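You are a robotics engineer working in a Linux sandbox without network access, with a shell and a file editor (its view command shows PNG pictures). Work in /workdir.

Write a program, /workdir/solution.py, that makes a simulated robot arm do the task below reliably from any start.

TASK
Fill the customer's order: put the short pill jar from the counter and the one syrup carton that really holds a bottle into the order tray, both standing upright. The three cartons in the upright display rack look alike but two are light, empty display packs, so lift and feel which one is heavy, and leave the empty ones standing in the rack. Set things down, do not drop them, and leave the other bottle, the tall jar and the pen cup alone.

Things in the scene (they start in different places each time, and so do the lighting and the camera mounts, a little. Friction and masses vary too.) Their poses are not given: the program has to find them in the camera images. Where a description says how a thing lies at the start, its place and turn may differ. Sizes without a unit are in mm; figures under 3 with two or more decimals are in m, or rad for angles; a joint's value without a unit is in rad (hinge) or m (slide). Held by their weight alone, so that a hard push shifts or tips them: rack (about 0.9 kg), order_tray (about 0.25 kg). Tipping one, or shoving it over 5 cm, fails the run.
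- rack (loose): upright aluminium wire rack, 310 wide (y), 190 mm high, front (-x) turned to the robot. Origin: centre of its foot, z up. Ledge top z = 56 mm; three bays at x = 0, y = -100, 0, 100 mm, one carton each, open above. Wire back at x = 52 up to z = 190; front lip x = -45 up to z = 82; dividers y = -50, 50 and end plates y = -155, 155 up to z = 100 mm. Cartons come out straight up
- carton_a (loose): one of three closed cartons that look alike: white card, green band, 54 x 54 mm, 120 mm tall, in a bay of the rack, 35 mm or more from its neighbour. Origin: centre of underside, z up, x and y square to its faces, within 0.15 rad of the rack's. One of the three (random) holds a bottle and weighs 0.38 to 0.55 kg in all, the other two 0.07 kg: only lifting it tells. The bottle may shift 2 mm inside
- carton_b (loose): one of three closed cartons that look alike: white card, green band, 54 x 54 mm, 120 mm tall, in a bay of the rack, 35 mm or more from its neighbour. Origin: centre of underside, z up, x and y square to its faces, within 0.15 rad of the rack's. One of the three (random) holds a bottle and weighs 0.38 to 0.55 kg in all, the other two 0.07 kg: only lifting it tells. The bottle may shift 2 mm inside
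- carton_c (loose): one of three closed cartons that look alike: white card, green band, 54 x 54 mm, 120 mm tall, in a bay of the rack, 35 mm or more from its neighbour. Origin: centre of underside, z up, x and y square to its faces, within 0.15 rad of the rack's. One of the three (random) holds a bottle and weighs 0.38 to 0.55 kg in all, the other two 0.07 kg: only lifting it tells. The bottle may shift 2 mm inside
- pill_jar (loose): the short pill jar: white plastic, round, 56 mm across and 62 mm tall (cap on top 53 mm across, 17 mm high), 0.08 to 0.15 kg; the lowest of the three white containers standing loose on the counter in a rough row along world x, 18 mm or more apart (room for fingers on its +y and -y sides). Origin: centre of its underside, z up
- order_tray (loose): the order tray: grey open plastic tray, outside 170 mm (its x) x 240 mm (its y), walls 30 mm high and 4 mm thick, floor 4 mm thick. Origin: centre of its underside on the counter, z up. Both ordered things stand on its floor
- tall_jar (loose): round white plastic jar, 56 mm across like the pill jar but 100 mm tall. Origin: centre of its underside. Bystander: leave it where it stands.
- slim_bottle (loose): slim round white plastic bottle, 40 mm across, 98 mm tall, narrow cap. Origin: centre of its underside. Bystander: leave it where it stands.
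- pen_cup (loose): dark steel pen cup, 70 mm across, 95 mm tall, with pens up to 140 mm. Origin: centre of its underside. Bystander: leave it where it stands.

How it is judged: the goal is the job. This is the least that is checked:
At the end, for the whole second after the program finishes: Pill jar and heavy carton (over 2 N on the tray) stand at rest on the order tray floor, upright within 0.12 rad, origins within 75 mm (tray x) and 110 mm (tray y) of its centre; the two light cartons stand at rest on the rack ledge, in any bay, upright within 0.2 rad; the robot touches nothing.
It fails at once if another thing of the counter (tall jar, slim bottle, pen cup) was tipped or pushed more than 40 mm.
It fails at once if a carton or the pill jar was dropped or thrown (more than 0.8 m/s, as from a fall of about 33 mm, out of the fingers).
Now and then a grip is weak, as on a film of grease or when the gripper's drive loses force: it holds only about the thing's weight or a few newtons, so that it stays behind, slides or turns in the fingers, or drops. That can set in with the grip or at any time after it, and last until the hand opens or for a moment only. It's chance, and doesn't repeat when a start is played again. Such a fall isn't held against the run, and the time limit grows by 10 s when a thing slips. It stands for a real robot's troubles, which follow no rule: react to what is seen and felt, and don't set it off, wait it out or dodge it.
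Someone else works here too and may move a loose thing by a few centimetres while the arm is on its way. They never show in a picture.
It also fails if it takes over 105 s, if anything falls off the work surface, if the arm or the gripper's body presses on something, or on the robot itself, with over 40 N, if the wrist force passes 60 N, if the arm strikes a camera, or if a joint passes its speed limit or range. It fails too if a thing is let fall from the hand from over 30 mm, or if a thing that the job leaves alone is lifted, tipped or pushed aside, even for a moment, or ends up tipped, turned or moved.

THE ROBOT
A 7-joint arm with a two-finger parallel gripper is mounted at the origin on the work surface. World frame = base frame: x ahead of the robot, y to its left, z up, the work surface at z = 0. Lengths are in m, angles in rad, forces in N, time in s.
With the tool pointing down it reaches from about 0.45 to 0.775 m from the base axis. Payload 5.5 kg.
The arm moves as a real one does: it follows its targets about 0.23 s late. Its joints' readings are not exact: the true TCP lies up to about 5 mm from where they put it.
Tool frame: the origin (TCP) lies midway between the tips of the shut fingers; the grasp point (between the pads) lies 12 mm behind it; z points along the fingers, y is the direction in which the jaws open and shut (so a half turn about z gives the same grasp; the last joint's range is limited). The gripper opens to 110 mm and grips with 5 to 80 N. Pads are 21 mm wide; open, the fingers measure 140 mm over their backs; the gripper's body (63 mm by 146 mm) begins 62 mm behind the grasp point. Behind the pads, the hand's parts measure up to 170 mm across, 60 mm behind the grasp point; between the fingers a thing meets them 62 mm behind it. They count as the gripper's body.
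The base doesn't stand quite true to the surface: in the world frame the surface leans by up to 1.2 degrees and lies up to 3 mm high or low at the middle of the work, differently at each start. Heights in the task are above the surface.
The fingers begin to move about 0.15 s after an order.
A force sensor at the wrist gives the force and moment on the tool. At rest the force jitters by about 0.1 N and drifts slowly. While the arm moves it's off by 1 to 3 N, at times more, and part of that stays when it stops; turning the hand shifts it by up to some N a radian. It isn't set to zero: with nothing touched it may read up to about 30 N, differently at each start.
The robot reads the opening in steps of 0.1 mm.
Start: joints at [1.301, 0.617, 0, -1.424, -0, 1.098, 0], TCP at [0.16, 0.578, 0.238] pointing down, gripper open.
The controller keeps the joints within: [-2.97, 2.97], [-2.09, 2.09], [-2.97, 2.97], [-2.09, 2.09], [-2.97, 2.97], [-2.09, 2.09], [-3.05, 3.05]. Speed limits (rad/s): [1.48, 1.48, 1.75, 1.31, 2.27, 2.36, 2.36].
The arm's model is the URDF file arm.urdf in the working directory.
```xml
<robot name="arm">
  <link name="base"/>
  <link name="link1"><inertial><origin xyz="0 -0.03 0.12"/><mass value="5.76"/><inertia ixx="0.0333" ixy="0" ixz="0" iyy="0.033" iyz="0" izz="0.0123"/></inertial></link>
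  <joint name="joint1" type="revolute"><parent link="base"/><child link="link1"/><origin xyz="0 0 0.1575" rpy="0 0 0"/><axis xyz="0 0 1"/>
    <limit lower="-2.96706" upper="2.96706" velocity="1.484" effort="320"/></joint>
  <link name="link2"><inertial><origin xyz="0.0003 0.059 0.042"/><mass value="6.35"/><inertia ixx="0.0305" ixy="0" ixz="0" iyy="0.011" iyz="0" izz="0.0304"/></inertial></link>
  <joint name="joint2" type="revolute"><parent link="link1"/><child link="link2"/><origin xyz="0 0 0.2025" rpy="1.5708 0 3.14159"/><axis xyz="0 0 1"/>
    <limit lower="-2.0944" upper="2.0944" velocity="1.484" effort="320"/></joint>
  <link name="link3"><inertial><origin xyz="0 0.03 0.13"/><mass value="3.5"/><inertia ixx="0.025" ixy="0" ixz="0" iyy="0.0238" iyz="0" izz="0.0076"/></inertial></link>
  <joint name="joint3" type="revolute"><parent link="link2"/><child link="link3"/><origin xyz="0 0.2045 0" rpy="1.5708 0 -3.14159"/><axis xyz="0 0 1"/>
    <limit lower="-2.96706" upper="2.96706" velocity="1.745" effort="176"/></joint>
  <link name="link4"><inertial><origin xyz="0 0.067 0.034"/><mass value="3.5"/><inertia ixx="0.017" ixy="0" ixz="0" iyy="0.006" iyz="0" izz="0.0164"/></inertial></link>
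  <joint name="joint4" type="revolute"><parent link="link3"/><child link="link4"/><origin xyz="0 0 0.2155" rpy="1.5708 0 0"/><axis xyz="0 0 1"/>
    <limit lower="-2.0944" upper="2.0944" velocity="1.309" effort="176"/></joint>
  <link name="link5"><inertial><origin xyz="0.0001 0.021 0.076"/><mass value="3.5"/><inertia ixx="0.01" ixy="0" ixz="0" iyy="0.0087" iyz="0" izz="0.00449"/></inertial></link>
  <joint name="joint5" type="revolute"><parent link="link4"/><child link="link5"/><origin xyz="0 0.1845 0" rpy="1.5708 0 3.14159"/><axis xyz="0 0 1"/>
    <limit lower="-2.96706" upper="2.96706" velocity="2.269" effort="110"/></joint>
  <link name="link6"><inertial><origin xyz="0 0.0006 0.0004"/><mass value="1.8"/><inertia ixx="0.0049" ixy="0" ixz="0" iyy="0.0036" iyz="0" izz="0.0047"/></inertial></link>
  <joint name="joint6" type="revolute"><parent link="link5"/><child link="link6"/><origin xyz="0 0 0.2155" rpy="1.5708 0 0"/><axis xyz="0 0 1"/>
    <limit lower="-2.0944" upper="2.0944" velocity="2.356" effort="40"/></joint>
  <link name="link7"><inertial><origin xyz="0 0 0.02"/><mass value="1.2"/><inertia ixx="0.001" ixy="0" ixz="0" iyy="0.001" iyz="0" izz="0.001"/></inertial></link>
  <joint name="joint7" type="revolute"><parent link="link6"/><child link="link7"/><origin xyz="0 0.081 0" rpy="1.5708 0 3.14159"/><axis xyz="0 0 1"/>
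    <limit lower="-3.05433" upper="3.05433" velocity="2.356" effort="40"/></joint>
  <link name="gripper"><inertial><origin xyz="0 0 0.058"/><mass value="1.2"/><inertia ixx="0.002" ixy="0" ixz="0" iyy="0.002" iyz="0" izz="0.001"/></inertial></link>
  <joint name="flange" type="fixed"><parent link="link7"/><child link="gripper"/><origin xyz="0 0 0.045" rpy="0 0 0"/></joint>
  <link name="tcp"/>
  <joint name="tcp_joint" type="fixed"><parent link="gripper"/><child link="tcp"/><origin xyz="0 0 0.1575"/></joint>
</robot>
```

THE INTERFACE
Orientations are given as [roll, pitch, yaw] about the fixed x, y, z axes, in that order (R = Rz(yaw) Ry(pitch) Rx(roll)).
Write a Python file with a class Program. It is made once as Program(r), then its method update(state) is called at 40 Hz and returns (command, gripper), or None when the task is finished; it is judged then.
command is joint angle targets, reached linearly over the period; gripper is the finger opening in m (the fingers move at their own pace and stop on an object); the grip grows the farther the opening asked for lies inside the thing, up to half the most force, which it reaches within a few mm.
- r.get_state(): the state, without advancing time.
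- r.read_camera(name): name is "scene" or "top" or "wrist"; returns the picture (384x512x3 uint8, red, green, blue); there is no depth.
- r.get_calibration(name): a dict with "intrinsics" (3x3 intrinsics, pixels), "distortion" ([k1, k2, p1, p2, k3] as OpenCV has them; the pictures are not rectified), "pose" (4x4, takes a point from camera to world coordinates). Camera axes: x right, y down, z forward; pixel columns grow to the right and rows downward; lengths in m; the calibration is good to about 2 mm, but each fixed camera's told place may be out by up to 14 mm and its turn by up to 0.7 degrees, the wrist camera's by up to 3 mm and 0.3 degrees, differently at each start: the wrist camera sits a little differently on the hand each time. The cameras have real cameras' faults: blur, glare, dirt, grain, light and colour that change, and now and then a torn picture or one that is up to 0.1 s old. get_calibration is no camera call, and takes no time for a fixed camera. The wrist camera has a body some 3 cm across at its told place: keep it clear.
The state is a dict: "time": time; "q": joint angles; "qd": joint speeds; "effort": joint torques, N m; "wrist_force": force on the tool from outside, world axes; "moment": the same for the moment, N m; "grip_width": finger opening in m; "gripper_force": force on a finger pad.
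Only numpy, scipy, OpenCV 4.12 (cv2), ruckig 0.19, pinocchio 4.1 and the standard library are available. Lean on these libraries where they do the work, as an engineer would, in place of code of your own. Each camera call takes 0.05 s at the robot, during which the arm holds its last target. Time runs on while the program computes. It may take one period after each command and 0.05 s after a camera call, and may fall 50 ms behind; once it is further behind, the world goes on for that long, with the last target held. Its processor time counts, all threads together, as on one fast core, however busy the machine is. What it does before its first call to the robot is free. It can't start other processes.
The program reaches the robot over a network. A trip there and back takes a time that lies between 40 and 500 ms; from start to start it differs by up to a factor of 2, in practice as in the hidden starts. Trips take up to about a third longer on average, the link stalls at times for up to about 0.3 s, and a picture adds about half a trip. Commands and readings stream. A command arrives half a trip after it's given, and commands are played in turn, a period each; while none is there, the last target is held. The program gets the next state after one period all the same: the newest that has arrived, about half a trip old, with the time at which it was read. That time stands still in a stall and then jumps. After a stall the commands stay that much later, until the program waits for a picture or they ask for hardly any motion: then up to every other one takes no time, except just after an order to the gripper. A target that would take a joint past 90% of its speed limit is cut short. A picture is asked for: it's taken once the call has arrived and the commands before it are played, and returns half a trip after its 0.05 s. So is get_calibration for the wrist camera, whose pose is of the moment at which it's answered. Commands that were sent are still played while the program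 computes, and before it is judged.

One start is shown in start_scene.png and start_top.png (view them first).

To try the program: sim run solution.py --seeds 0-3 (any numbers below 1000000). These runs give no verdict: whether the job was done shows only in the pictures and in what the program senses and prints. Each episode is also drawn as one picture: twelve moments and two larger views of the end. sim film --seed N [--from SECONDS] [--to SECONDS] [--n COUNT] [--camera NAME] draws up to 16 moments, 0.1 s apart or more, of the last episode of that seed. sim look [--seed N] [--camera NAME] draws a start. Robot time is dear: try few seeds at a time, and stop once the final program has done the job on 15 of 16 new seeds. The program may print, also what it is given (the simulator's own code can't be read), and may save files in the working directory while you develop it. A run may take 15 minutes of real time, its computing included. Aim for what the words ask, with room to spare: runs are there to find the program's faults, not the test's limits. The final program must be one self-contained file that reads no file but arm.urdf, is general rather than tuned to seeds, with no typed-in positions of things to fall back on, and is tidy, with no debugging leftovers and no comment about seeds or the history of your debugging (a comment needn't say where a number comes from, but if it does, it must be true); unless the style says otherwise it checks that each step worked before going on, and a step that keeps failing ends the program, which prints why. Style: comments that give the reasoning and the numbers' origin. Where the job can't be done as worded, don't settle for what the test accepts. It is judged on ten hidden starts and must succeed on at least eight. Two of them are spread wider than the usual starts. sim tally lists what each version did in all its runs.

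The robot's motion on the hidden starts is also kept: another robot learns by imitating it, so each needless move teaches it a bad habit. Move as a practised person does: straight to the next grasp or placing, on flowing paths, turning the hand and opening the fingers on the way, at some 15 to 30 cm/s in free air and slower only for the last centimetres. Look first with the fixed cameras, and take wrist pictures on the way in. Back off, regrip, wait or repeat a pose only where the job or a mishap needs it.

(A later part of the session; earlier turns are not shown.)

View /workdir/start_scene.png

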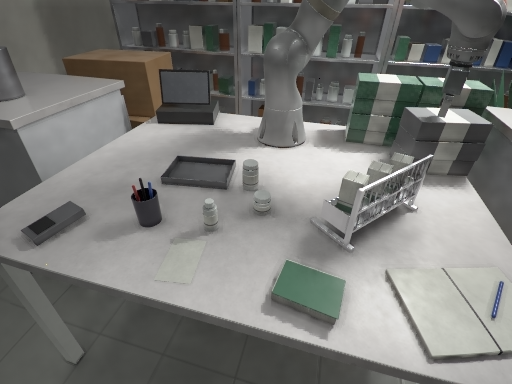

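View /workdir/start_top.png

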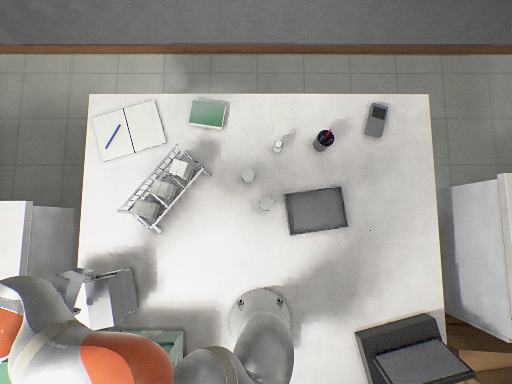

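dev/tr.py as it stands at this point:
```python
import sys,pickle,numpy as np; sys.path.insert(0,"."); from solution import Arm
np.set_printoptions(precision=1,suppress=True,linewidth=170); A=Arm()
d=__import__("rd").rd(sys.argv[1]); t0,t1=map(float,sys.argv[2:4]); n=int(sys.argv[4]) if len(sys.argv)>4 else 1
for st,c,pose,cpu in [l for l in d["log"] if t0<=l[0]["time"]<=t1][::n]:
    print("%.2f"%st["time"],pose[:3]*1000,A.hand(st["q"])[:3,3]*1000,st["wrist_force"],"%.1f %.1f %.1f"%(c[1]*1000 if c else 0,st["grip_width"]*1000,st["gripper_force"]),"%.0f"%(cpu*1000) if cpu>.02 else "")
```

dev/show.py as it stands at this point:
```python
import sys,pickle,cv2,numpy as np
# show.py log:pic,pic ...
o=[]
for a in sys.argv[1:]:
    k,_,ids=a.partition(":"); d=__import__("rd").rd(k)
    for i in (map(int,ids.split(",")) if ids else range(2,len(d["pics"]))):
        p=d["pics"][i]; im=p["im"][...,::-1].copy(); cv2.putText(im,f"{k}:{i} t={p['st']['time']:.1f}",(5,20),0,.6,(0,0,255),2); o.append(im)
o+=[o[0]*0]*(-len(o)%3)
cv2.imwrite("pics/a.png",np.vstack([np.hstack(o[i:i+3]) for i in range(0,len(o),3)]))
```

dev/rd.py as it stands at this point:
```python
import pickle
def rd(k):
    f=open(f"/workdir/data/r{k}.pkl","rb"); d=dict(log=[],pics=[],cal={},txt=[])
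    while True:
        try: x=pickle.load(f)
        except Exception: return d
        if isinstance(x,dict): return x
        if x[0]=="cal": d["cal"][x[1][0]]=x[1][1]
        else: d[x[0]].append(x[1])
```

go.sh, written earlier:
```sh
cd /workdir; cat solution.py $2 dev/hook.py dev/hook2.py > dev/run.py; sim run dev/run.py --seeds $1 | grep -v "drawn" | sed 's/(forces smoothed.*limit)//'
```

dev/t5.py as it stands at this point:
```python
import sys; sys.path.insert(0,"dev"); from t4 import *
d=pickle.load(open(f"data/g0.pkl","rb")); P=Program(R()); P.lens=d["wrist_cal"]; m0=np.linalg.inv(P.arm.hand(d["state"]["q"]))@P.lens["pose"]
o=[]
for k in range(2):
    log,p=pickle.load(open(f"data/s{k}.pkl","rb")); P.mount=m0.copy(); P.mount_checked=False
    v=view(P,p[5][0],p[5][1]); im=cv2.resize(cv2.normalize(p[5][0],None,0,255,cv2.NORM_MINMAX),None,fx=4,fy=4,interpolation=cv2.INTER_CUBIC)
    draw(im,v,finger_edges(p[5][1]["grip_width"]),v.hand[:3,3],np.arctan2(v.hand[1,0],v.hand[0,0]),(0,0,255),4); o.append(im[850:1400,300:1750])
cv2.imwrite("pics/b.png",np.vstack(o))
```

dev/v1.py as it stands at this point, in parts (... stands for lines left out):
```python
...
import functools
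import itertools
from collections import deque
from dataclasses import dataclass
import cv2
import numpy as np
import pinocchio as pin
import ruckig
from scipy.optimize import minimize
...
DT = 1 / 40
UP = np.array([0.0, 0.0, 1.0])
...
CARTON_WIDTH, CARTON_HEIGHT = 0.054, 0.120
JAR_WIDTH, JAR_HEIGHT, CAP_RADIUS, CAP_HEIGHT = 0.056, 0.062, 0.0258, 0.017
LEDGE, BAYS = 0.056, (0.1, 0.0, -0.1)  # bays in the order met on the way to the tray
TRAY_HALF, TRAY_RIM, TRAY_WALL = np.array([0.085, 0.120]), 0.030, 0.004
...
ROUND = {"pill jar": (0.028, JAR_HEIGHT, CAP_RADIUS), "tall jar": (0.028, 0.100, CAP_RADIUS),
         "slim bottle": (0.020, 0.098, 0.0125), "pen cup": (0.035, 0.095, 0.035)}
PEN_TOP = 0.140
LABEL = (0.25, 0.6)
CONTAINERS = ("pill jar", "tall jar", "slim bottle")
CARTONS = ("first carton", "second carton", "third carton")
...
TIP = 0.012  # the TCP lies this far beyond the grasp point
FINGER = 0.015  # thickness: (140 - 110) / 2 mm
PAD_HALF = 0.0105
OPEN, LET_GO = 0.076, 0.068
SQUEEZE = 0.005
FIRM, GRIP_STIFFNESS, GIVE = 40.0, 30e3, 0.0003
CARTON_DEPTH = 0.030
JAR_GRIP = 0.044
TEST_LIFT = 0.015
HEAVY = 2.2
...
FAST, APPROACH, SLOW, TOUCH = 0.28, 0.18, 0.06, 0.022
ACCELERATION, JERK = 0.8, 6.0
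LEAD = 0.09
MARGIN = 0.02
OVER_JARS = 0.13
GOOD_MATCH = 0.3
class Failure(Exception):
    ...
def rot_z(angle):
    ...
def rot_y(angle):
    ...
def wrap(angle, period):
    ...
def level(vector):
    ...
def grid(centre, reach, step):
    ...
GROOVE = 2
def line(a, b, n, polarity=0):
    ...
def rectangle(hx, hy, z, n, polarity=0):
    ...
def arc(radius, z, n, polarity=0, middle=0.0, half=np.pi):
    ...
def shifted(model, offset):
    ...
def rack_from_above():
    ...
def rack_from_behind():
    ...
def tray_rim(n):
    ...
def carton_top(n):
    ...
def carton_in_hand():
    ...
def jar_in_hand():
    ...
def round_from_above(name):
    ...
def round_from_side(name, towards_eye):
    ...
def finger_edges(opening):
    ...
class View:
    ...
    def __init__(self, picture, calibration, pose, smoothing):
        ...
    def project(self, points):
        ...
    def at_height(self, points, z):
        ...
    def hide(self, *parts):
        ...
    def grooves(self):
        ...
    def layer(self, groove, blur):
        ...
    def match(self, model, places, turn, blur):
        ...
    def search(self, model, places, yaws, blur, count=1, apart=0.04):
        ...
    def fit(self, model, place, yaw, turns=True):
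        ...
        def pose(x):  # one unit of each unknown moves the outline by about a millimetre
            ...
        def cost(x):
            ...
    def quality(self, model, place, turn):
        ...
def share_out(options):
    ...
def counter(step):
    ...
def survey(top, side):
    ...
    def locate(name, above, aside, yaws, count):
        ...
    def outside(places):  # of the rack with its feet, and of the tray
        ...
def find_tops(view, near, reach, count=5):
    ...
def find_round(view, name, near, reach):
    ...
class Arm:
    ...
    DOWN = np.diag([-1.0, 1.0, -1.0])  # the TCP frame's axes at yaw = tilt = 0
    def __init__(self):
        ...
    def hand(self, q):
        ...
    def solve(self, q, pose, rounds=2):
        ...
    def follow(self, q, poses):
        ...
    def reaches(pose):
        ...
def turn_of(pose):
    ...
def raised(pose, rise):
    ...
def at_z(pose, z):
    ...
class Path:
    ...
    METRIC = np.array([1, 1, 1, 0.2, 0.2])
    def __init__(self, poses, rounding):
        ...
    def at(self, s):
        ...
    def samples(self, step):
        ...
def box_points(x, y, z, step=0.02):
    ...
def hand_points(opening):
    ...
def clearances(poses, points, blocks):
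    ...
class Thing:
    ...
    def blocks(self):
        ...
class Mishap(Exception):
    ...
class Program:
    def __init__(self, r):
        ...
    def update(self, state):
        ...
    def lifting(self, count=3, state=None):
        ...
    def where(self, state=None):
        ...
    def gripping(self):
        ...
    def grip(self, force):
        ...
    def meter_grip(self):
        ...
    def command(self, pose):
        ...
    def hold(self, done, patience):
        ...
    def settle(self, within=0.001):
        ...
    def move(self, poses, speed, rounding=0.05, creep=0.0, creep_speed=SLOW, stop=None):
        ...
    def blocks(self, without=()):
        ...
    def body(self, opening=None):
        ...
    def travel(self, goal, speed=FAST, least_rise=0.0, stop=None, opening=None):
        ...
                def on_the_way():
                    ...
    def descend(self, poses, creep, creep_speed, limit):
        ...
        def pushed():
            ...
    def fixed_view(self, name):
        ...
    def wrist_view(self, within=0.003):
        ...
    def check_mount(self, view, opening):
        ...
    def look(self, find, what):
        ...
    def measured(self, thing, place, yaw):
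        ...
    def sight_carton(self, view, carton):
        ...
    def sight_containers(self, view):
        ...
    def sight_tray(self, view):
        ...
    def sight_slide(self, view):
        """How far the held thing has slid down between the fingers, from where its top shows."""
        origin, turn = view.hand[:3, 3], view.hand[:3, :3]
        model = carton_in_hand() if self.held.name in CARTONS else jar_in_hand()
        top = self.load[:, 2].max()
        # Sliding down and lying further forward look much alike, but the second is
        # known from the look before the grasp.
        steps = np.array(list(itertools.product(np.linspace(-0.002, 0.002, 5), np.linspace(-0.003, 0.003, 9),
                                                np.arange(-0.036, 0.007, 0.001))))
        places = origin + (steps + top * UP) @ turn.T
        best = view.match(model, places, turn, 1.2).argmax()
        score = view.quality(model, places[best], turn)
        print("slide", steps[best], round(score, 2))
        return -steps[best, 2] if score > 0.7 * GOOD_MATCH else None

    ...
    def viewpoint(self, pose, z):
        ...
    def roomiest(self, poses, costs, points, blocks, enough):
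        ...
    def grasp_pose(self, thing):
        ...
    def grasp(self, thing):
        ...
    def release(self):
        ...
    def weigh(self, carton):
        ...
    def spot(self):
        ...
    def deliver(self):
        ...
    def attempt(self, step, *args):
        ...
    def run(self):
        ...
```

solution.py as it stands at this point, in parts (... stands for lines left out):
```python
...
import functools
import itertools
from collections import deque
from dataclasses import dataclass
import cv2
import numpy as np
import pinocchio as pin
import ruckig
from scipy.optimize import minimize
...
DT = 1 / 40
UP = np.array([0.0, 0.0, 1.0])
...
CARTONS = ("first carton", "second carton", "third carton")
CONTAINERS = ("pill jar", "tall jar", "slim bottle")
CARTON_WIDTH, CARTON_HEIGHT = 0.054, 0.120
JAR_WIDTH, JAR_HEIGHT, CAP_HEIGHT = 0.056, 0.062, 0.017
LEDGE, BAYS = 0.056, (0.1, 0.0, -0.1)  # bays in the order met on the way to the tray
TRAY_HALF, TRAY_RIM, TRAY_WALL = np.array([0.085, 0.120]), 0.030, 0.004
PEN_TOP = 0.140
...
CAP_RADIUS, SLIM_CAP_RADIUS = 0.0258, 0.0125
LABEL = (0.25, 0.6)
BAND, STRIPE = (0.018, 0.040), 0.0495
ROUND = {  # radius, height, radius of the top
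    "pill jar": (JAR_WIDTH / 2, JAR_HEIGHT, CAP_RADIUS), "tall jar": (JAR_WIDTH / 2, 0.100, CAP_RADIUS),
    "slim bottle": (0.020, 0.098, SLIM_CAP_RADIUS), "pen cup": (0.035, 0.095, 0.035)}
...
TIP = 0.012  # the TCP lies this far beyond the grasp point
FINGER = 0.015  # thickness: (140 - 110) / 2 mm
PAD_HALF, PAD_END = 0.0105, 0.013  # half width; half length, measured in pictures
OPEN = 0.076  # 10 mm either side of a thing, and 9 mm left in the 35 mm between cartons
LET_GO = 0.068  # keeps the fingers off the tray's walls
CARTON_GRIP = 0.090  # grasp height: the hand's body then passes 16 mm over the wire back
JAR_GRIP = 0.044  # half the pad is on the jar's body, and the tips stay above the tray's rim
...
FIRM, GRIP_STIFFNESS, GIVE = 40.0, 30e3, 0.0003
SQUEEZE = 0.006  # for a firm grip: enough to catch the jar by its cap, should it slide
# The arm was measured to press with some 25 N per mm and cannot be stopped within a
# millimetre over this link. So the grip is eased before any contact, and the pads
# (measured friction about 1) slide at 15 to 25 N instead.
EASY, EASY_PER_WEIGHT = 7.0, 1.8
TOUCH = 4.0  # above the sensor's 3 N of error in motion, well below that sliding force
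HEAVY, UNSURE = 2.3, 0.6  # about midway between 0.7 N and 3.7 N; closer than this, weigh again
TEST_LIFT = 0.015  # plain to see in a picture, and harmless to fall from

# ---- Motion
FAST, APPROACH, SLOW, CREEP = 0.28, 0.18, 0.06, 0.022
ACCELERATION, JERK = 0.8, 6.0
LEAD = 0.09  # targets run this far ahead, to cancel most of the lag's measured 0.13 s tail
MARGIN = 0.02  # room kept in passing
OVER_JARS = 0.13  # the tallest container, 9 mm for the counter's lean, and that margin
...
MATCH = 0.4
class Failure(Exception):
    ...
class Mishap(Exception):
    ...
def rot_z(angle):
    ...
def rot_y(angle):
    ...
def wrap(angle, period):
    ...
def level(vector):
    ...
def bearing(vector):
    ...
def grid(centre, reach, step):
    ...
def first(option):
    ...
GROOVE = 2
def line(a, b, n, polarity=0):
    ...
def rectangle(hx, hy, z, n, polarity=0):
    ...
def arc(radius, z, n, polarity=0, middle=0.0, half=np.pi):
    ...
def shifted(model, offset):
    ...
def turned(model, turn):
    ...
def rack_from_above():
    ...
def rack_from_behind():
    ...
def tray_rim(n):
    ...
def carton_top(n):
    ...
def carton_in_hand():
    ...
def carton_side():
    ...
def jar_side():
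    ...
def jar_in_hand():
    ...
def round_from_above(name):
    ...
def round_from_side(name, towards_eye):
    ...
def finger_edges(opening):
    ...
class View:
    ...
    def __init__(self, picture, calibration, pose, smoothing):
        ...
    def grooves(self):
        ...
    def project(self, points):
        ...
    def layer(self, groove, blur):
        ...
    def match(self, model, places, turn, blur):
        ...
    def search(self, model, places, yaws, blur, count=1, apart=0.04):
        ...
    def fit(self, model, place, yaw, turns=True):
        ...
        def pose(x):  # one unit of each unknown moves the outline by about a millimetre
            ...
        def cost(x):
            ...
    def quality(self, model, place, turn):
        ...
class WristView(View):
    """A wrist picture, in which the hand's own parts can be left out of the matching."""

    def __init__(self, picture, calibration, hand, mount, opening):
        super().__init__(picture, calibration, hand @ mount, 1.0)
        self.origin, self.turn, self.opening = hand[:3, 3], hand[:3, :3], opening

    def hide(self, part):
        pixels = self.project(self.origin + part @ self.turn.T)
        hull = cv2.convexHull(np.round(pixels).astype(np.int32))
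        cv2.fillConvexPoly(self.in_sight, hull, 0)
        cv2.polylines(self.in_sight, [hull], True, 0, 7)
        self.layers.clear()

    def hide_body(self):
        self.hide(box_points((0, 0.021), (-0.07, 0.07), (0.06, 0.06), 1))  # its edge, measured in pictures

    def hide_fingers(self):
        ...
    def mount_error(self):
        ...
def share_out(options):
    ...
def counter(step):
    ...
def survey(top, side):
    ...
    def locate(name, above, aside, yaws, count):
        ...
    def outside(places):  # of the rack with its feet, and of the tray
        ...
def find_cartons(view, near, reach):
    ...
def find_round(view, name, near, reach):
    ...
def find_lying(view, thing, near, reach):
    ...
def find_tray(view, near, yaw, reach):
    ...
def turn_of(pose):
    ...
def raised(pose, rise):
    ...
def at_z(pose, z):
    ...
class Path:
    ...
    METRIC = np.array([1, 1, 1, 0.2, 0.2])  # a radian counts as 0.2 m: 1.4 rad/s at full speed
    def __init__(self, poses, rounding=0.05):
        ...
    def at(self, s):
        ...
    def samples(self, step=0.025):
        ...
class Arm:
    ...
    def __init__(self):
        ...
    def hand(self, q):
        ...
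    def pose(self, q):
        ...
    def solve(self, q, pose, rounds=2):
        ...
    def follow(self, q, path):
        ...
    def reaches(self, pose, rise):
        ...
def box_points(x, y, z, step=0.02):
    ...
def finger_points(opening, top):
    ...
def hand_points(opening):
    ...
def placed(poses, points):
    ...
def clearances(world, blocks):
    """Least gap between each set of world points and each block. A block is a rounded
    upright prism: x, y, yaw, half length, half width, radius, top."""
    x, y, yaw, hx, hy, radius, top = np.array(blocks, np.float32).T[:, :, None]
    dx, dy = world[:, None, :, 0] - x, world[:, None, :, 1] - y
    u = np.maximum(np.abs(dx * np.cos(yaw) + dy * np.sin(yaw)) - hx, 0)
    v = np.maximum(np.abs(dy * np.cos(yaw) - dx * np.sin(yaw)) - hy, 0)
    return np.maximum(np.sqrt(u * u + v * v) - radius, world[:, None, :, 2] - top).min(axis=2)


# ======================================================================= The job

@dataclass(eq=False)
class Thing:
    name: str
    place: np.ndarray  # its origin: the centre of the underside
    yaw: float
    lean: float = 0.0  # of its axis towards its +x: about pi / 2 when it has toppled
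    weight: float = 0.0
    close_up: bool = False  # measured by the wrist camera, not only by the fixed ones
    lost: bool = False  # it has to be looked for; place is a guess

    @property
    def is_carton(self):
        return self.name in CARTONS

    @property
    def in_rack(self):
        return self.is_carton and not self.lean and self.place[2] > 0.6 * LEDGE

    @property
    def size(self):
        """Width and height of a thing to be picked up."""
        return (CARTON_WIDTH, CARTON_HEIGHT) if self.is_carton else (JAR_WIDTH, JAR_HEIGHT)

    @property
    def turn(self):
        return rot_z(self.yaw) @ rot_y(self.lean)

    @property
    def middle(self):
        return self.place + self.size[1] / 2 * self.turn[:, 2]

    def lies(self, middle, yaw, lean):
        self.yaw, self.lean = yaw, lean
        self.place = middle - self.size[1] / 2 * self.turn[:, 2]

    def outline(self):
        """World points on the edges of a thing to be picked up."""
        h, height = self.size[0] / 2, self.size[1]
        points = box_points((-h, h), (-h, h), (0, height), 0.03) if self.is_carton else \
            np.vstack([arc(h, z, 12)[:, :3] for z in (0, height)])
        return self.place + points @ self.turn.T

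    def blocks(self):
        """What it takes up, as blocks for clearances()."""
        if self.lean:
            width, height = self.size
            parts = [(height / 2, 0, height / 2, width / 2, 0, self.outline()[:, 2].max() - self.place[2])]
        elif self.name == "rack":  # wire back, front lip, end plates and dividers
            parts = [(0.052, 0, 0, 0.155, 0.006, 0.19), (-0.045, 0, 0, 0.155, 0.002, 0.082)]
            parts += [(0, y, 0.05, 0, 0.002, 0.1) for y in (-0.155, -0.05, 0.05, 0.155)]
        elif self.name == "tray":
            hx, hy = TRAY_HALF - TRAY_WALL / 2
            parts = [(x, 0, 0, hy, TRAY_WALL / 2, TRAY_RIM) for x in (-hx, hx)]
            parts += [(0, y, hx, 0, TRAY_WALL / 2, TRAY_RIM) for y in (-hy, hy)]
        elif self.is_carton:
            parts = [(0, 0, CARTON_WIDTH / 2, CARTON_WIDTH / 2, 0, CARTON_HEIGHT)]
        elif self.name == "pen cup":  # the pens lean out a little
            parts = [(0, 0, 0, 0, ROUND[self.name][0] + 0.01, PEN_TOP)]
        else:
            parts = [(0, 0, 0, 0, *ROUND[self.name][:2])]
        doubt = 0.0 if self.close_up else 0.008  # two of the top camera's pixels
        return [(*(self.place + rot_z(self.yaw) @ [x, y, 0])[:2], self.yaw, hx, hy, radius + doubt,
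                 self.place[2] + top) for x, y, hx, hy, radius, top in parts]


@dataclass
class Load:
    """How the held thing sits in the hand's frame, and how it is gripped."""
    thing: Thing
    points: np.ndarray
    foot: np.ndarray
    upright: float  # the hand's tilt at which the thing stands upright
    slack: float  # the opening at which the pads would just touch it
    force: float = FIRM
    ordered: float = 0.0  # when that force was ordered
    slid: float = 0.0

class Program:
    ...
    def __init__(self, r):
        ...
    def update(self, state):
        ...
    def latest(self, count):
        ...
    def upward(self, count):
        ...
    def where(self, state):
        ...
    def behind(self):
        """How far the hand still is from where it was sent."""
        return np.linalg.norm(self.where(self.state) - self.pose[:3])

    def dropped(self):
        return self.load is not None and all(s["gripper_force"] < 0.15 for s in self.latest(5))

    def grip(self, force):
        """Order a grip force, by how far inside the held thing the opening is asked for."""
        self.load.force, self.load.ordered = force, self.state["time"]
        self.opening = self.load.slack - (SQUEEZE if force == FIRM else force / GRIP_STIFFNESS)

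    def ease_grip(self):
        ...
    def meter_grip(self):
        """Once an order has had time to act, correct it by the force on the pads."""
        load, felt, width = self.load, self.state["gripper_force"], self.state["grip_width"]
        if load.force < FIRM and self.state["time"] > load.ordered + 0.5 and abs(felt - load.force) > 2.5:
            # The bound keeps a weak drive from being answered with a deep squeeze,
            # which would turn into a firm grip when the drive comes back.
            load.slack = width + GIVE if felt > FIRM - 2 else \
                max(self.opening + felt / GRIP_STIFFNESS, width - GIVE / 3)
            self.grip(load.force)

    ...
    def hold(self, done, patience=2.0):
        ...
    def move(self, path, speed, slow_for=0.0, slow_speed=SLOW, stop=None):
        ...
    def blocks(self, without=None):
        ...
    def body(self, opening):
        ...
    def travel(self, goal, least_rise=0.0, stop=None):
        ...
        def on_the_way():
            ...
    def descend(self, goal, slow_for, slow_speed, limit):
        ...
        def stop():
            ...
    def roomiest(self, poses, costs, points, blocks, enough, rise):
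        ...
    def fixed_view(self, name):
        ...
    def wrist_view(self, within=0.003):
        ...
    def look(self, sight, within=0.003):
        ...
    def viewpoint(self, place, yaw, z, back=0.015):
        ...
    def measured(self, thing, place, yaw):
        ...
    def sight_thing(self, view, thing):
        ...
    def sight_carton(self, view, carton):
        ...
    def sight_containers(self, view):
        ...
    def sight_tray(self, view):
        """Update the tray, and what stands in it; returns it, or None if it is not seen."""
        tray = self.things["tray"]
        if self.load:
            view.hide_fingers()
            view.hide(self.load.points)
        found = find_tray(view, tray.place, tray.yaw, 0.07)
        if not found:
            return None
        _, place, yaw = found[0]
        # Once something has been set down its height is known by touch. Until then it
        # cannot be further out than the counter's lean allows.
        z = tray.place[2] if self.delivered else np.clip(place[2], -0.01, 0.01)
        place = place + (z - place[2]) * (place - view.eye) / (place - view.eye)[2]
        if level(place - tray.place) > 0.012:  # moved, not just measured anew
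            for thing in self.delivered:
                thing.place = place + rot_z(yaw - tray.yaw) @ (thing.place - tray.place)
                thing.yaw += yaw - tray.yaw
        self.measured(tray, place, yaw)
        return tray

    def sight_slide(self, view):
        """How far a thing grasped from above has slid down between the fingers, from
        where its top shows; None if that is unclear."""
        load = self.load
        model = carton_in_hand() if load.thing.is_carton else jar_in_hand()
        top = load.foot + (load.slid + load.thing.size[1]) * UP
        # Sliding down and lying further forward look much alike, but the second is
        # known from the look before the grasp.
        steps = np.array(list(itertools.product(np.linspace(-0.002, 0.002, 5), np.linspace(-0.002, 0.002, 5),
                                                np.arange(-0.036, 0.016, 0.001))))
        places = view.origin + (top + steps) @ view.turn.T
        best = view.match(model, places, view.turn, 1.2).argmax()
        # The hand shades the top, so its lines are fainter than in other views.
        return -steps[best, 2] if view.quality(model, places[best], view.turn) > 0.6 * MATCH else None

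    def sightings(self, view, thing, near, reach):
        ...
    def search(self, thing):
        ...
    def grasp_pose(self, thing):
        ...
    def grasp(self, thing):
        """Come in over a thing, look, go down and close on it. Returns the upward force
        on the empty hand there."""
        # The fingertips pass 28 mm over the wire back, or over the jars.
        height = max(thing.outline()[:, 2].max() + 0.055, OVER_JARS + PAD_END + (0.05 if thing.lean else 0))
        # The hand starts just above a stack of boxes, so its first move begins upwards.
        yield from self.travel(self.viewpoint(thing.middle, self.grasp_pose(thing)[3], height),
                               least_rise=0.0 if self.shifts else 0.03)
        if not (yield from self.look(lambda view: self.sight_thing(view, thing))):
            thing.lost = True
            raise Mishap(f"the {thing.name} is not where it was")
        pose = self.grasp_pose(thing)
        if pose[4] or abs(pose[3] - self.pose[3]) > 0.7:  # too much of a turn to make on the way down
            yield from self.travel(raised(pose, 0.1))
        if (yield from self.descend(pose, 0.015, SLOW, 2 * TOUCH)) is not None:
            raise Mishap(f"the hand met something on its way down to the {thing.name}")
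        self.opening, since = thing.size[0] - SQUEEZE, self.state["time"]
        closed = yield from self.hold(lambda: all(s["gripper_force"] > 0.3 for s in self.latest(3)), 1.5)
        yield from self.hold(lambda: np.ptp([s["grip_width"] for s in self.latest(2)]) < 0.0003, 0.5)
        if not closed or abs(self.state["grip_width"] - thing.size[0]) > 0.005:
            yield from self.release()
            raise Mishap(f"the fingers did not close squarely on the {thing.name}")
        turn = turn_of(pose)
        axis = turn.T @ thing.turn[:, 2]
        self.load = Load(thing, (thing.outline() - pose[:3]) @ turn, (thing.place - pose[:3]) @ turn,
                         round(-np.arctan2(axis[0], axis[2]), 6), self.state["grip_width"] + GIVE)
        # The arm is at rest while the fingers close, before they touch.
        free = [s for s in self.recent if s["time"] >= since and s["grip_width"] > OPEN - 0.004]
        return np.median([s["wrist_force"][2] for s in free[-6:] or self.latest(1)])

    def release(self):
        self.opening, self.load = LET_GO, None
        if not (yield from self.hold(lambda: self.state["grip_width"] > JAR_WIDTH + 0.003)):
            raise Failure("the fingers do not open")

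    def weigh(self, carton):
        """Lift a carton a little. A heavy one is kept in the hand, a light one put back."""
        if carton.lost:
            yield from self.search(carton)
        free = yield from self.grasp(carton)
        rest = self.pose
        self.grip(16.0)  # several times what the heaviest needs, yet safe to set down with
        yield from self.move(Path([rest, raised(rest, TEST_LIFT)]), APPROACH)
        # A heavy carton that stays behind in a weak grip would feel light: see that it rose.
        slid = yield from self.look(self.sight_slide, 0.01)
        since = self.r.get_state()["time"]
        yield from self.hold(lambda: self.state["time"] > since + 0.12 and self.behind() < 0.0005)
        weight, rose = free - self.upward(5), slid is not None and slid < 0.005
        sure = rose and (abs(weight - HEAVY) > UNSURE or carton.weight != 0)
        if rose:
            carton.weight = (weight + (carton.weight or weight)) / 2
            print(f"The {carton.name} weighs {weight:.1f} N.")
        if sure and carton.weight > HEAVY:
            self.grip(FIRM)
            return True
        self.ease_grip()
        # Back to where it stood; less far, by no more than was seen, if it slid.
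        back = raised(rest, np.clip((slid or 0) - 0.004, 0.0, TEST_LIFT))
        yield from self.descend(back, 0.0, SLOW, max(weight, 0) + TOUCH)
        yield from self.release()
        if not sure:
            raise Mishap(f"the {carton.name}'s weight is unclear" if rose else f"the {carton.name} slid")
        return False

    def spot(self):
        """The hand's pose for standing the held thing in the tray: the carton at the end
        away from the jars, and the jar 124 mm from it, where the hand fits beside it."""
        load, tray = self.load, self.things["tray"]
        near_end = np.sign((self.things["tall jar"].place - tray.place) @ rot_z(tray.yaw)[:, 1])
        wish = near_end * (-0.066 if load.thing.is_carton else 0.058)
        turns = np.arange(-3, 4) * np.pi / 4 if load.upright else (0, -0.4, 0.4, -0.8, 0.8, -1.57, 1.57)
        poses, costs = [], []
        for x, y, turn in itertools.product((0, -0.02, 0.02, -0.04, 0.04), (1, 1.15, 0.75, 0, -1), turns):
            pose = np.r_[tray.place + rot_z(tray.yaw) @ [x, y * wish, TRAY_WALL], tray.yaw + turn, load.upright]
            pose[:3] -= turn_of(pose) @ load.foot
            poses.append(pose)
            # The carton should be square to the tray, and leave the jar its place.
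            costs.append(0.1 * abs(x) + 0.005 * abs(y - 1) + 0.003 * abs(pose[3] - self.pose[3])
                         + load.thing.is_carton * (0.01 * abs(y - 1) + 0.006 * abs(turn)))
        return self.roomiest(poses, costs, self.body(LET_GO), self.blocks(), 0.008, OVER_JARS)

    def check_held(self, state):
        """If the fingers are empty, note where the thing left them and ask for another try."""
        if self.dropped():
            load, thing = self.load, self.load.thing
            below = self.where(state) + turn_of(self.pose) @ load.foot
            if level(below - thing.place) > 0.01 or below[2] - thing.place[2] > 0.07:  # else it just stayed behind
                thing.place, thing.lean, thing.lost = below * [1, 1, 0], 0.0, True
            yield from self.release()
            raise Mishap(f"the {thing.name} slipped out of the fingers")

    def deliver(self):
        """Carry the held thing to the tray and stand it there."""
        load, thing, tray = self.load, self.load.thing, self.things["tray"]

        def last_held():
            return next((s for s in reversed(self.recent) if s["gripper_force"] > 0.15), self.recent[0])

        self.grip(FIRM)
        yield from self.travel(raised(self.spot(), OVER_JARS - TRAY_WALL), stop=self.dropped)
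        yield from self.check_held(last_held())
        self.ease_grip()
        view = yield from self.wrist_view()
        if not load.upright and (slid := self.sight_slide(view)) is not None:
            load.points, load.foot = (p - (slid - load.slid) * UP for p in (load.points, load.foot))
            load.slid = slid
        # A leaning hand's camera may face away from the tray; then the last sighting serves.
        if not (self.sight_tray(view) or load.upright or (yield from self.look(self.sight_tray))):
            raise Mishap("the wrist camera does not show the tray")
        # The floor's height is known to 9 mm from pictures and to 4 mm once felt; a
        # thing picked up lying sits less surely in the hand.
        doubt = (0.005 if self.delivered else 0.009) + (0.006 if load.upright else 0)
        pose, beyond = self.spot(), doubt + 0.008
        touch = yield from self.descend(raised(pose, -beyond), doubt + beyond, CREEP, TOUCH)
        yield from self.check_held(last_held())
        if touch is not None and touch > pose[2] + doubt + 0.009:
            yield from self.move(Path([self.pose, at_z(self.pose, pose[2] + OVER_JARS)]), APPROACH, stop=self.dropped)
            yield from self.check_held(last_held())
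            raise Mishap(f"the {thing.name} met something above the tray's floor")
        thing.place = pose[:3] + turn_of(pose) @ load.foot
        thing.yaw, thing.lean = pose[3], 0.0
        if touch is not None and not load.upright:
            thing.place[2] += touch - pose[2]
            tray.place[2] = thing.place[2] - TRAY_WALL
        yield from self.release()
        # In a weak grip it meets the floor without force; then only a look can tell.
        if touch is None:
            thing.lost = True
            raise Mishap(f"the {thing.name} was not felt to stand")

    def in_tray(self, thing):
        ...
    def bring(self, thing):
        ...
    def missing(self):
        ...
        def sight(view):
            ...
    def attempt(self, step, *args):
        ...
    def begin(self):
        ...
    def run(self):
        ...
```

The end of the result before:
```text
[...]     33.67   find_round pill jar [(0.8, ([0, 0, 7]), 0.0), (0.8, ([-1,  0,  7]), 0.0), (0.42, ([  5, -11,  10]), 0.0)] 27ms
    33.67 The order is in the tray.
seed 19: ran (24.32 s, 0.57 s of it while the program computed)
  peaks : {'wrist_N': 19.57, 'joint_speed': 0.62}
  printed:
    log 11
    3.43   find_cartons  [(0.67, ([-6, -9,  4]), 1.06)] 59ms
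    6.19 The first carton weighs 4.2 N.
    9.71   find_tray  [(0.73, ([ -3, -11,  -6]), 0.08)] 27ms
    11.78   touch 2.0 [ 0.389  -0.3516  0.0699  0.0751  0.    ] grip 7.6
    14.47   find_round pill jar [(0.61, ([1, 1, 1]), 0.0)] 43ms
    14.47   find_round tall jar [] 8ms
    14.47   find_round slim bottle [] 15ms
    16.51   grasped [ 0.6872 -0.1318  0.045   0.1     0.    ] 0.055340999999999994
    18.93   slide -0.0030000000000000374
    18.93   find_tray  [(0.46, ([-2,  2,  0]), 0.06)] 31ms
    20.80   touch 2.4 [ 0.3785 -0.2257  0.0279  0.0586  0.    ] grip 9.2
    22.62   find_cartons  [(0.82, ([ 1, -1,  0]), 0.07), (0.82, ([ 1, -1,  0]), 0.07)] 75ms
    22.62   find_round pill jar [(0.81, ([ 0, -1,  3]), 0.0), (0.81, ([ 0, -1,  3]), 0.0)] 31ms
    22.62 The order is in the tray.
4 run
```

```bash
cd /workdir; python3 dev/tr.py 12 22.3 24.6 2; python3 dev/show.py 12:7,8,9; cat > dev/sp.py <<'E'
import sys,cv2,numpy as np; sys.path.insert(0,"."); sys.path.insert(0,"dev"); from solution import Arm; from rd import rd
A=Arm(); o=[]
for k in sys.argv[1:]:
    L=rd(k)["log"]; t=np.array([l[0]["time"] for l in L]); t,i=np.unique(t,return_index=True); P=np.array([A.pose(L[j][0]["q"]) for j in i]); F=np.array([L[j][0]["wrist_force"][2] for j in i])
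    T=np.arange(0,t[-1],.05); Q=np.array([np.interp(T,t,c) for c in P.T]).T; v=np.r_[0,np.linalg.norm(np.diff(Q[:,:3],axis=0),axis=1)/.05]
    im=np.full((330,1600,3),255,np.uint8); sx=1100/T[-1]
    for y in (0,.1,.2,.3): cv2.line(im,(0,int(320-y*1000)),(1100,int(320-y*1000)),(220,)*3)
    for s in range(0,int(T[-1]),2): cv2.putText(im,str(s),(int(s*sx),12),0,.4,0)
    for y,c in ((v,(0,0,255)),(Q[:,2],(255,0,0))): cv2.polylines(im,[np.c_[T*sx,320-y*1000].astype(np.int32)],False,c)
    cv2.polylines(im,[np.c_[1380-Q[:,1]*450,320-Q[:,2]*450].astype(np.int32)],False,(255,0,0)); cv2.polylines(im,[np.c_[1380-Q[:,1]*450,350-Q[:,0]*450].astype(np.int32)],False,(0,140,0)); o.append(im)
cv2.imwrite("pics/b.png",np.vstack(o))
E
python3 dev/sp.py 13 14 11
```

View /workdir/pics/b.png

```text
22.32 [653.2 -54.7  48.7] [653.2 -54.7  48.9] [ -4.4 -10.    0.8] 50.0 76.0 0.0 
22.36 [653.2 -54.7  48.7] [653.2 -54.7  48.8] [ -4.5 -10.    0.9] 50.0 76.0 0.0 
22.41 [653.2 -54.7  48.7] [653.2 -54.7  48.8] [ -4.4 -10.1   0.9] 50.0 76.0 0.0 
22.46 [653.2 -54.7  48.7] [653.2 -54.7  48.7] [-4.3 -9.9  0.7] 50.0 73.0 0.0 
22.50 [653.2 -54.7  48.7] [653.2 -54.7  48.7] [ -4.5 -10.1   1. ] 50.0 62.0 0.0 
22.56 [653.2 -54.7  48.7] [653.2 -54.7  48.7] [-4.7 -9.9  1.1] 50.0 55.3 40.0 
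22.61 [653.2 -54.7  48.8] [653.2 -54.7  48.7] [ -4.7 -10.    1.3] 49.6 55.3 40.0 
22.66 [653.2 -54.7  49.7] [653.2 -54.7  48.7] [ -4.8 -10.1   1.4] 49.6 55.3 40.0 
22.72 [653.2 -54.7  52.1] [653.2 -54.7  48.7] [ -4.6 -10.1   1.6] 49.6 55.3 40.0 
22.76 [653.2 -54.7  56.4] [653.2 -54.7  48.7] [-4.5 -9.7  1.9] 49.6 55.6 16.8 
22.80 [653.2 -54.7  62.7] [653.2 -54.7  48.7] [-4.5 -9.9  1.6] 49.6 55.9 6.9 
22.86 [653.2 -54.7  71.1] [653.2 -54.7  48.7] [-4.4 -9.9  1.5] 49.6 55.9 5.7 
22.89 [653.2 -54.7  81.4] [653.2 -54.7  48.7] [-4.3 -9.8  0.9] 49.6 55.9 5.7 
22.97 [653.2 -54.7  93.6] [653.2 -54.7  49.2] [-4.4 -9.9 -0.2] 49.6 55.9 5.6 
23.01 [653.2 -54.7 107.1] [653.1 -54.7  50.2] [-4.6 -9.9 -0.9] 49.6 55.9 5.6 
23.06 [653.2 -54.7 121. ] [653.  -54.7  52.6] [-3.9 -9.5 -1.6] 49.6 55.7 5.6 
23.12 [652.8 -55.3 135. ] [653.  -54.7  57.6] [-4.2 -9.7 -2.2] 49.6 55.7 5.6 
23.16 [650.9 -58.  148.5] [653.  -54.7  62.7] [-4.6 -9.5 -1.8] 49.6 55.1 5.5 
23.22 [646.9 -63.9 160.4] [653.  -54.7  72.2] [-5.2 -9.8 -1.9] 49.6 52.8 5.6 
23.25 [640.8 -72.9 168.8] [653.  -54.7  78.7] [ -5.2 -10.2  -1.8] 49.6 52.4 5.6 
23.31 [633.4 -83.6 173.3] [653.2 -54.7  92. ] [-4.1 -9.6 -0.7] 49.6 50.4 0.0 
23.36 [625.7 -94.9 174.6] [653.3 -54.7 104.7] [-4.7 -9.6 -0.3] 49.6 49.9 0.0 
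23.42 [ 618.  -106.2  174.8] [653.2 -55.  120.3] [-4.6 -9.1  0.8] 49.6 49.7 0.0 
23.45 [ 610.7 -116.8  175. ] [652.8 -55.7 129.3] [-3.7 -8.4  1. ] 49.6 49.7 0.0 
23.50 [ 604.3 -126.3  175.1] [651.  -58.3 142.4] [-3.9 -7.   2.4] 49.6 49.7 0.0 
23.54 [ 598.9 -134.1  175.3] [648.2 -62.4 152.3] [-2.7 -7.3  3.4] 49.6 49.7 0.0 
23.60 [ 594.7 -140.3  175.4] [642.4 -71.3 163. ] [-3.  -8.8  4.9] 49.6 49.7 0.0 
23.65 [ 591.6 -144.9  175.4] [636.  -80.9 168.6] [-3.5 -9.2  4.9] 49.6 49.7 0.0 
23.70 [ 589.5 -147.9  175.5] [628.8 -91.3 171.6] [ -4.5 -10.1   2.7] 49.6 49.7 0.0 
23.76 [ 588.5 -149.4  175.5] [ 620.2 -103.8  173.4] [ -4.3 -11.5   1.5] 49.6 49.7 0.0 
23.82 [ 588.2 -149.8  175.5] [ 612.1 -115.7  174.3] [ -5.1 -12.    0.8] 49.6 49.7 0.0 
23.86 [ 588.2 -149.8  175.5] [ 606.9 -123.3  174.7] [ -5.2 -12.1   1.3] 49.6 49.7 0.0 
23.91 [ 588.2 -149.8  175.5] [ 601.4 -131.2  175. ] [ -5.6 -11.7   0.3] 68.0 49.7 0.0 
23.97 [ 588.2 -149.8  175.5] [ 596.3 -138.5  175.2] [ -5.2 -11.8  -0.2] 68.0 49.7 0.0 
24.01 [ 588.2 -149.8  175.5] [ 593.6 -142.5  175.3] [ -5.5 -11.7   0.7] 68.0 49.7 0.0 
24.06 [ 588.2 -149.8  175.5] [ 591.2 -145.8  175.4] [ -5.1 -11.9   1. ] 68.0 49.7 0.0 
24.12 [ 588.2 -149.8  175.5] [ 589.7 -148.   175.5] [ -4.9 -10.9   1.2] 68.0 49.7 0.0 
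24.17 [ 588.2 -149.8  175.5] [ 589.  -148.9  175.5] [ -4.3 -10.5   1. ] 68.0 49.7 0.0 
24.21 [ 588.2 -149.8  175.5] [ 588.7 -149.2  175.5] [ -4.3 -10.3   0.9] 68.0 49.7 0.0 
24.26 [ 588.2 -149.8  175.5] [ 588.5 -149.5  175.5] [ -4.4 -10.1   0.6] 68.0 52.6 0.0 
24.29 [ 588.2 -149.8  175.5] [ 588.4 -149.6  175.5] [ -4.4 -10.    0.7] 76.0 59.9 0.0 
24.36 [ 588.4 -149.5  175.4] [ 588.3 -149.7  175.5] [ -4.3 -10.1   0.8] 76.0 66.0 0.0 
24.41 [ 589.1 -148.2  175. ] [ 588.3 -149.7  175.5] [-4.2 -9.9  0.7] 76.0 67.3 0.0 
24.46 [ 590.5 -145.3  174.1] [ 588.2 -149.8  175.5] [ -4.2 -10.    0.8] 76.0 67.7 0.0 
24.51 [ 592.9 -140.7  172.7] [ 588.2 -149.8  175.5] [ -4.4 -10.1   0.7] 76.0 67.9 0.0 
24.56 [ 596.  -134.5  170.8] [ 588.2 -149.8  175.5] [-4.2 -9.9  0.8] 76.0 68.0 0.0 
24.60 [ 599.7 -127.3  168.5] [ 588.2 -149.8  175.5] [ -4.4 -10.    0.8] 76.0 68.0 0.0
```

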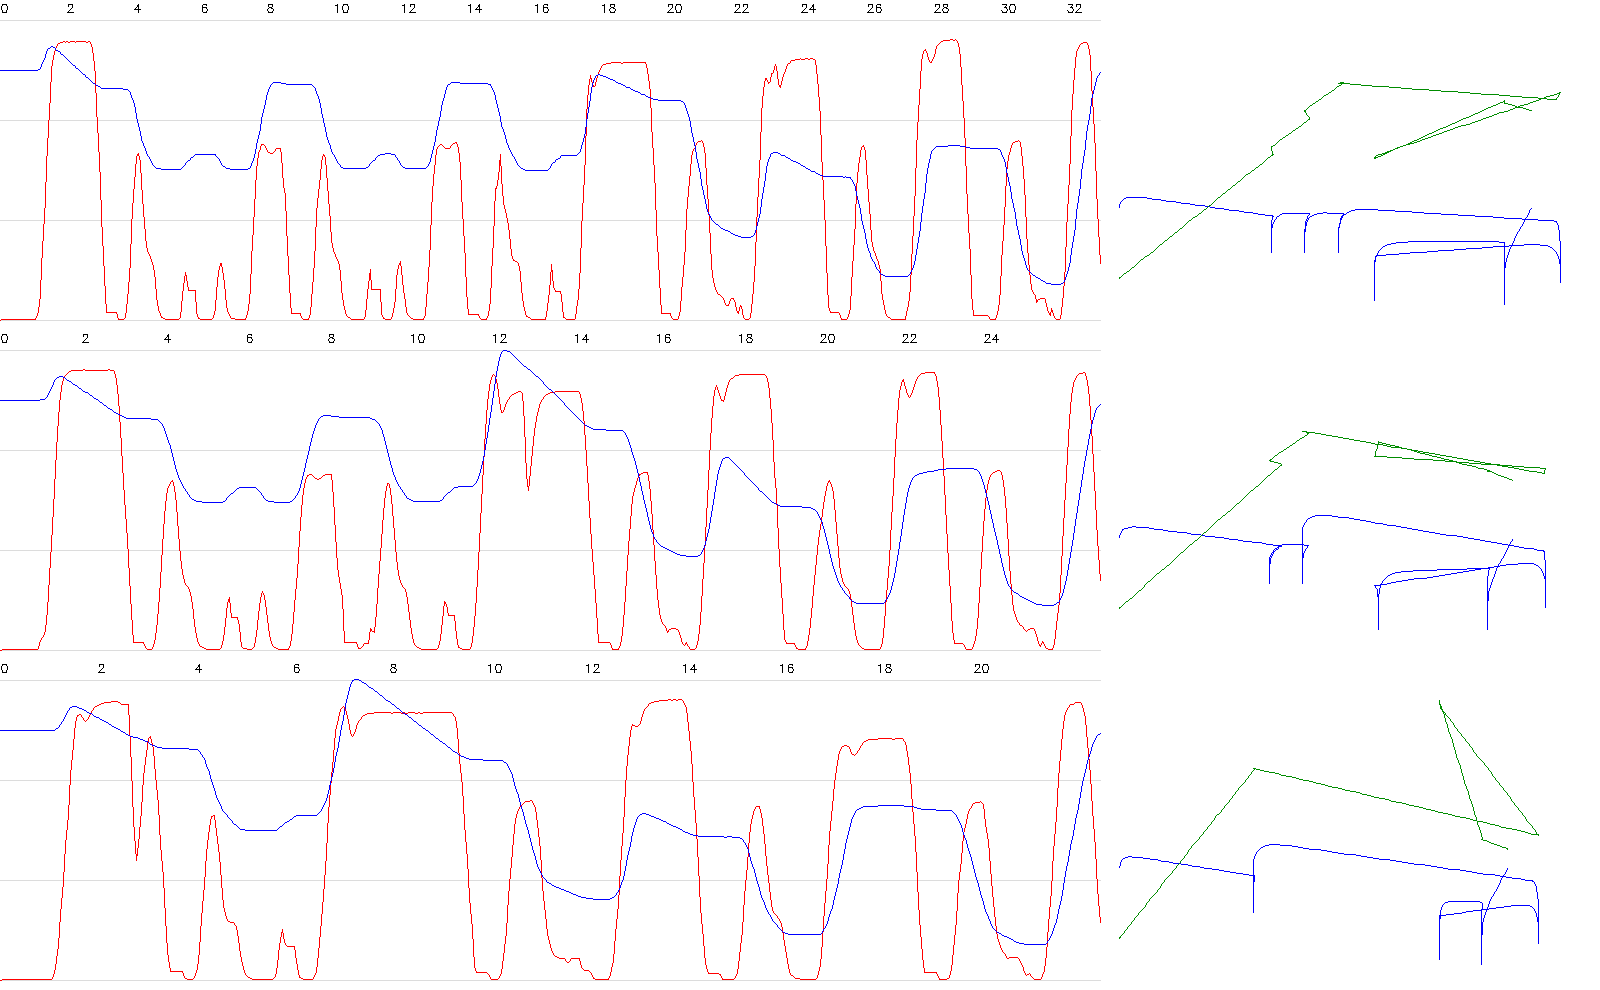

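```bash
cd /workdir; python3 - <<'E'
s=open("solution.py").read()
def rep(a,b):
    global s
    assert s.count(a)==1,a
    s=s.replace(a,b)
rep('''    def hide(self, part):
        pixels = self.project(self.origin + part @ self.turn.T)
        hull = cv2.convexHull(np.round(pixels).astype(np.int32))
''','''    def hide(self, part):
        self.hide_points(self.origin + part @ self.turn.T)

    def hide_points(self, points):
        hull = cv2.convexHull(np.round(self.project(points)).astype(np.int32))
''')
rep('''        found = find_tray(view, tray.place''','''        for thing in self.delivered:
            view.hide_points(thing.outline())
        found = find_tray(view, tray.place''')
rep('''        # cannot be further out than the counter's lean allows.
        z = tray.place[2] if self.delivered else np.clip(place[2], -0.01, 0.01)''','''        # cannot be further out than the counter's lean allows; fits were measured 3 mm low.
        z = tray.place[2] if self.delivered else np.clip(place[2] + 0.003, -0.01, 0.01)''')
rep('''        return -steps[best, 2] if view.quality(model, places[best], view.turn) > 0.6 * MATCH else None
''','''        if view.quality(model, places[best], view.turn) < 0.6 * MATCH:
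            return None
        return max(0.0, -steps[best, 2])
''')
rep("np.arange(-0.036, 0.016, 0.001)","np.arange(-0.036, 0.007, 0.001)")
rep('''        if not (self.sight_tray(view) or load.upright or (yield from self.look(self.sight_tray))):
''','''        if not (self.sight_tray(view) or load.upright or (yield from self.look(self.sight_tray)) or tray.close_up):
''')
rep("# A leaning hand's camera may face away from the tray; then the last sighting serves.","# A leaning hand's camera may face away from the tray; an earlier sighting then serves.")
rep('''    def grip(self, force):''','''    def weak(self):
        """Whether the pads press with under half the force that was ordered."""
        return all(s["gripper_force"] < self.load.force / 2 for s in self.latest(3))

    def grip(self, force):''')
rep('''    slack: float  # the opening''','''    rest: np.ndarray  # the pose at which it was grasped
    slack: float  # the opening''')
rep('''6), self.state["grip_width"] + GIVE)''','''6), pose, self.state["grip_width"] + GIVE)''')
a=s.index("    def weigh(self"); b=s.index("    def spot(self")
s=s[:a]+'''    def put_back(self, slid):
        """Stand the held thing where it was grasped and let go. If it slid, the hand goes
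        that much less far, short of 4 mm for the picture's error."""
        rest = self.load.rest
        self.ease_grip()
        back = raised(rest, np.clip((slid or 0) - 0.004, 0.0, self.pose[2] - rest[2]))
        yield from self.descend(back, TEST_LIFT, SLOW, TOUCH)
        yield from self.check_held()
        yield from self.release()

    def weigh(self, carton):
        """Lift a carton a little. A heavy one is kept in the hand, a light one put back."""
        if carton.lost:
            yield from self.search(carton)
        free = yield from self.grasp(carton)
        self.grip(16.0)  # several times what the heaviest needs, and quick to ease
        yield from self.move(Path([self.pose, raised(self.pose, TEST_LIFT)]), APPROACH)
        # A heavy carton that stays behind in a weak grip would feel light: see that it rose.
        slid = yield from self.look(self.sight_slide, 0.01)
        since = self.r.get_state()["time"]
        yield from self.hold(lambda: self.state["time"] > since + 0.12 and self.behind() < 0.0005)
        weight = free - self.upward(5)
        if slid is None or slid > 0.005:
            yield from self.put_back(slid)
            raise Mishap(f"the {carton.name} did not come up with the hand")
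        print(f"The {carton.name} weighs {weight:.1f} N.")
        sure = abs(weight - HEAVY) > UNSURE or carton.weight != 0
        carton.weight = (weight + (carton.weight or weight)) / 2
        if sure and carton.weight > HEAVY:
            return True
        yield from self.put_back(slid)
        if not sure:
            raise Mishap(f"the {carton.name}'s weight is unclear")
        return False

'''+s[b:]
rep('''    def check_held(self, state):''','''    def check_held(self):''')
rep('''            below = self.where(state) + turn_of(self.pose) @ load.foot
            if level(below - thing.place) > 0.01 or below[2] - thing.place[2] > 0.07:  # else it just stayed behind
''','''            state = next((s for s in reversed(self.recent) if s["gripper_force"] > NO_GRIP), self.recent[0])
            below = self.where(state) + turn_of(self.pose) @ load.foot
            # It leaves the pads after 30 to 45 mm of sliding: up to there it just stayed behind.
            if level(below - thing.place) > 0.01 or below[2] - thing.place[2] > 0.06:
''')
rep('s["gripper_force"] < 0.15 for','s["gripper_force"] < NO_GRIP for')
rep('s["gripper_force"] > 0.3 for','s["gripper_force"] > NO_GRIP for')
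rep("HEAVY, UNSURE =","NO_GRIP = 0.15  # empty pads read zero, and even a weak grip reads more\nHEAVY, UNSURE =")
a=s.index("\n        def last_held():"); b=s.index("        self.ease_grip()\n        view =")
s=s[:a]+'''        weak_at_once = False

        def stop():
            # A grip that is weak before the thing has left its place is better taken anew.
            # Later the tray is the nearest safe place, so the carry goes on.
            nonlocal weak_at_once
            weak_at_once |= self.weak() and level(self.pose - load.rest) < 0.005 and \\
                self.state["time"] > load.ordered + 0.45
            return weak_at_once or self.dropped()

        self.grip(FIRM)
        yield from self.travel(raised(self.spot(), OVER_JARS - TRAY_WALL), stop=stop)
        if weak_at_once:
            slid = self.sight_slide((yield from self.wrist_view())) if load.rest[4] == 0 else None
            yield from self.check_held()
            yield from self.put_back(slid)
            raise Mishap(f"the grip on the {thing.name} is weak")
        yield from self.check_held()
'''+s[b:]
s=s.replace("check_held(last_held())","check_held()")
rep('''        """Order a grip force, by how far inside the held thing the opening is asked for."""
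''','''        """Order a grip force, by how far inside the held thing the opening is asked for."""
        self.load.least = min(self.load.force, force) / 2
''')
# weak(): compare with the lesser of the last two orders, so no waiting time is needed
rep('''        """Whether the pads press with under half the force that was ordered."""
        return all(s["gripper_force"] < self.load.force / 2 for s in self.latest(3))''','''        """Whether the pads press with under half the force that was ordered."""
        settled = self.state["time"] > self.load.ordered + ORDER_TIME
        return all(s["gripper_force"] < (self.load.force if settled else self.load.before) / 2
                   for s in self.latest(3))''')
rep("        self.load.least = min(self.load.force, force) / 2\n","        self.load.before = min(self.load.force, force)\n")
rep('''< 0.005 and \\
                self.state["time"] > load.ordered + 0.45
''','''< 0.005
''')
rep("load.ordered + 0.5 and","load.ordered + ORDER_TIME and")
rep("    ordered: float = 0.0  # when that force was ordered\n","    ordered: float = 0.0  # when that force was ordered\n    before: float = FIRM  # what it presses with, at least, until that order acts\n")
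rep("NO_GRIP = ","ORDER_TIME = 0.6  # for an order to the fingers to show in the readings: 0.15 s, a trip, and spare\nNO_GRIP = ")
rep("if not load.upright and (slid :=","if load.rest[4] == 0 and (slid :=")
open("solution.py","w").write(s)
E
cat > dev/drop.py <<'E'

_P0=Program
class Program(_P0):
    """test harness: lets the thing go part-way through a carry"""
    _n=0; _done=()
    def update(s,st):
        c=super().update(st); L=s.load
        if c and L and L.thing.name not in s._done and L.force==FIRM and ("carton" in L.thing.name)==WHICH and level(s.pose-L.rest)>DIST and level(s.pose-s.things["tray"].place)<NEAR:
            s._n=12; s._done+=(L.thing.name,); print("FORCED DROP",s.pose)
        if c and s._n: s._n-=1; return c[0],L.slack+.002 if L else c[1]
        return c
E
(cat dev/drop.py; echo "WHICH,DIST,NEAR=True,.1,.22") > dev/d1.py; bash dev/go.sh 19 dev/d1.py
```

```text
seed 19: ran (8.62 s, 0.23 s of it while the program computed)
  peaks : {'wrist_N': 6.18, 'joint_speed': 0.42}
  printed:
    log 15
    3.38   find_cartons  [(0.69, ([ -6, -10,   4]), 1.06)] 70ms
    6.13 The first carton weighs 4.3 N.
    7.16 Traceback (most recent call last):
      File "/workdir/dev/run.py", line 1382, in update
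        try: c=super().update(st)
               ~~~~~~~~~~~~~~^^^^
      File "/workdir/dev/run.py", line 1353, in update
        if c and L and L.thing.name not in s._done and L.force==FIRM and ("carton" in L.thing.name)==WHICH and level(s.pose-L.rest)>DIST and level(s.pose-s.things["tray"].place)<NEAR:
                                                                                                                                                   ~~~~~~^~~~~~~~~~~~~~~~~~~~~~~
    ValueError: operands could not be broadcast together with shapes (5,) (3,) 
1 run
```

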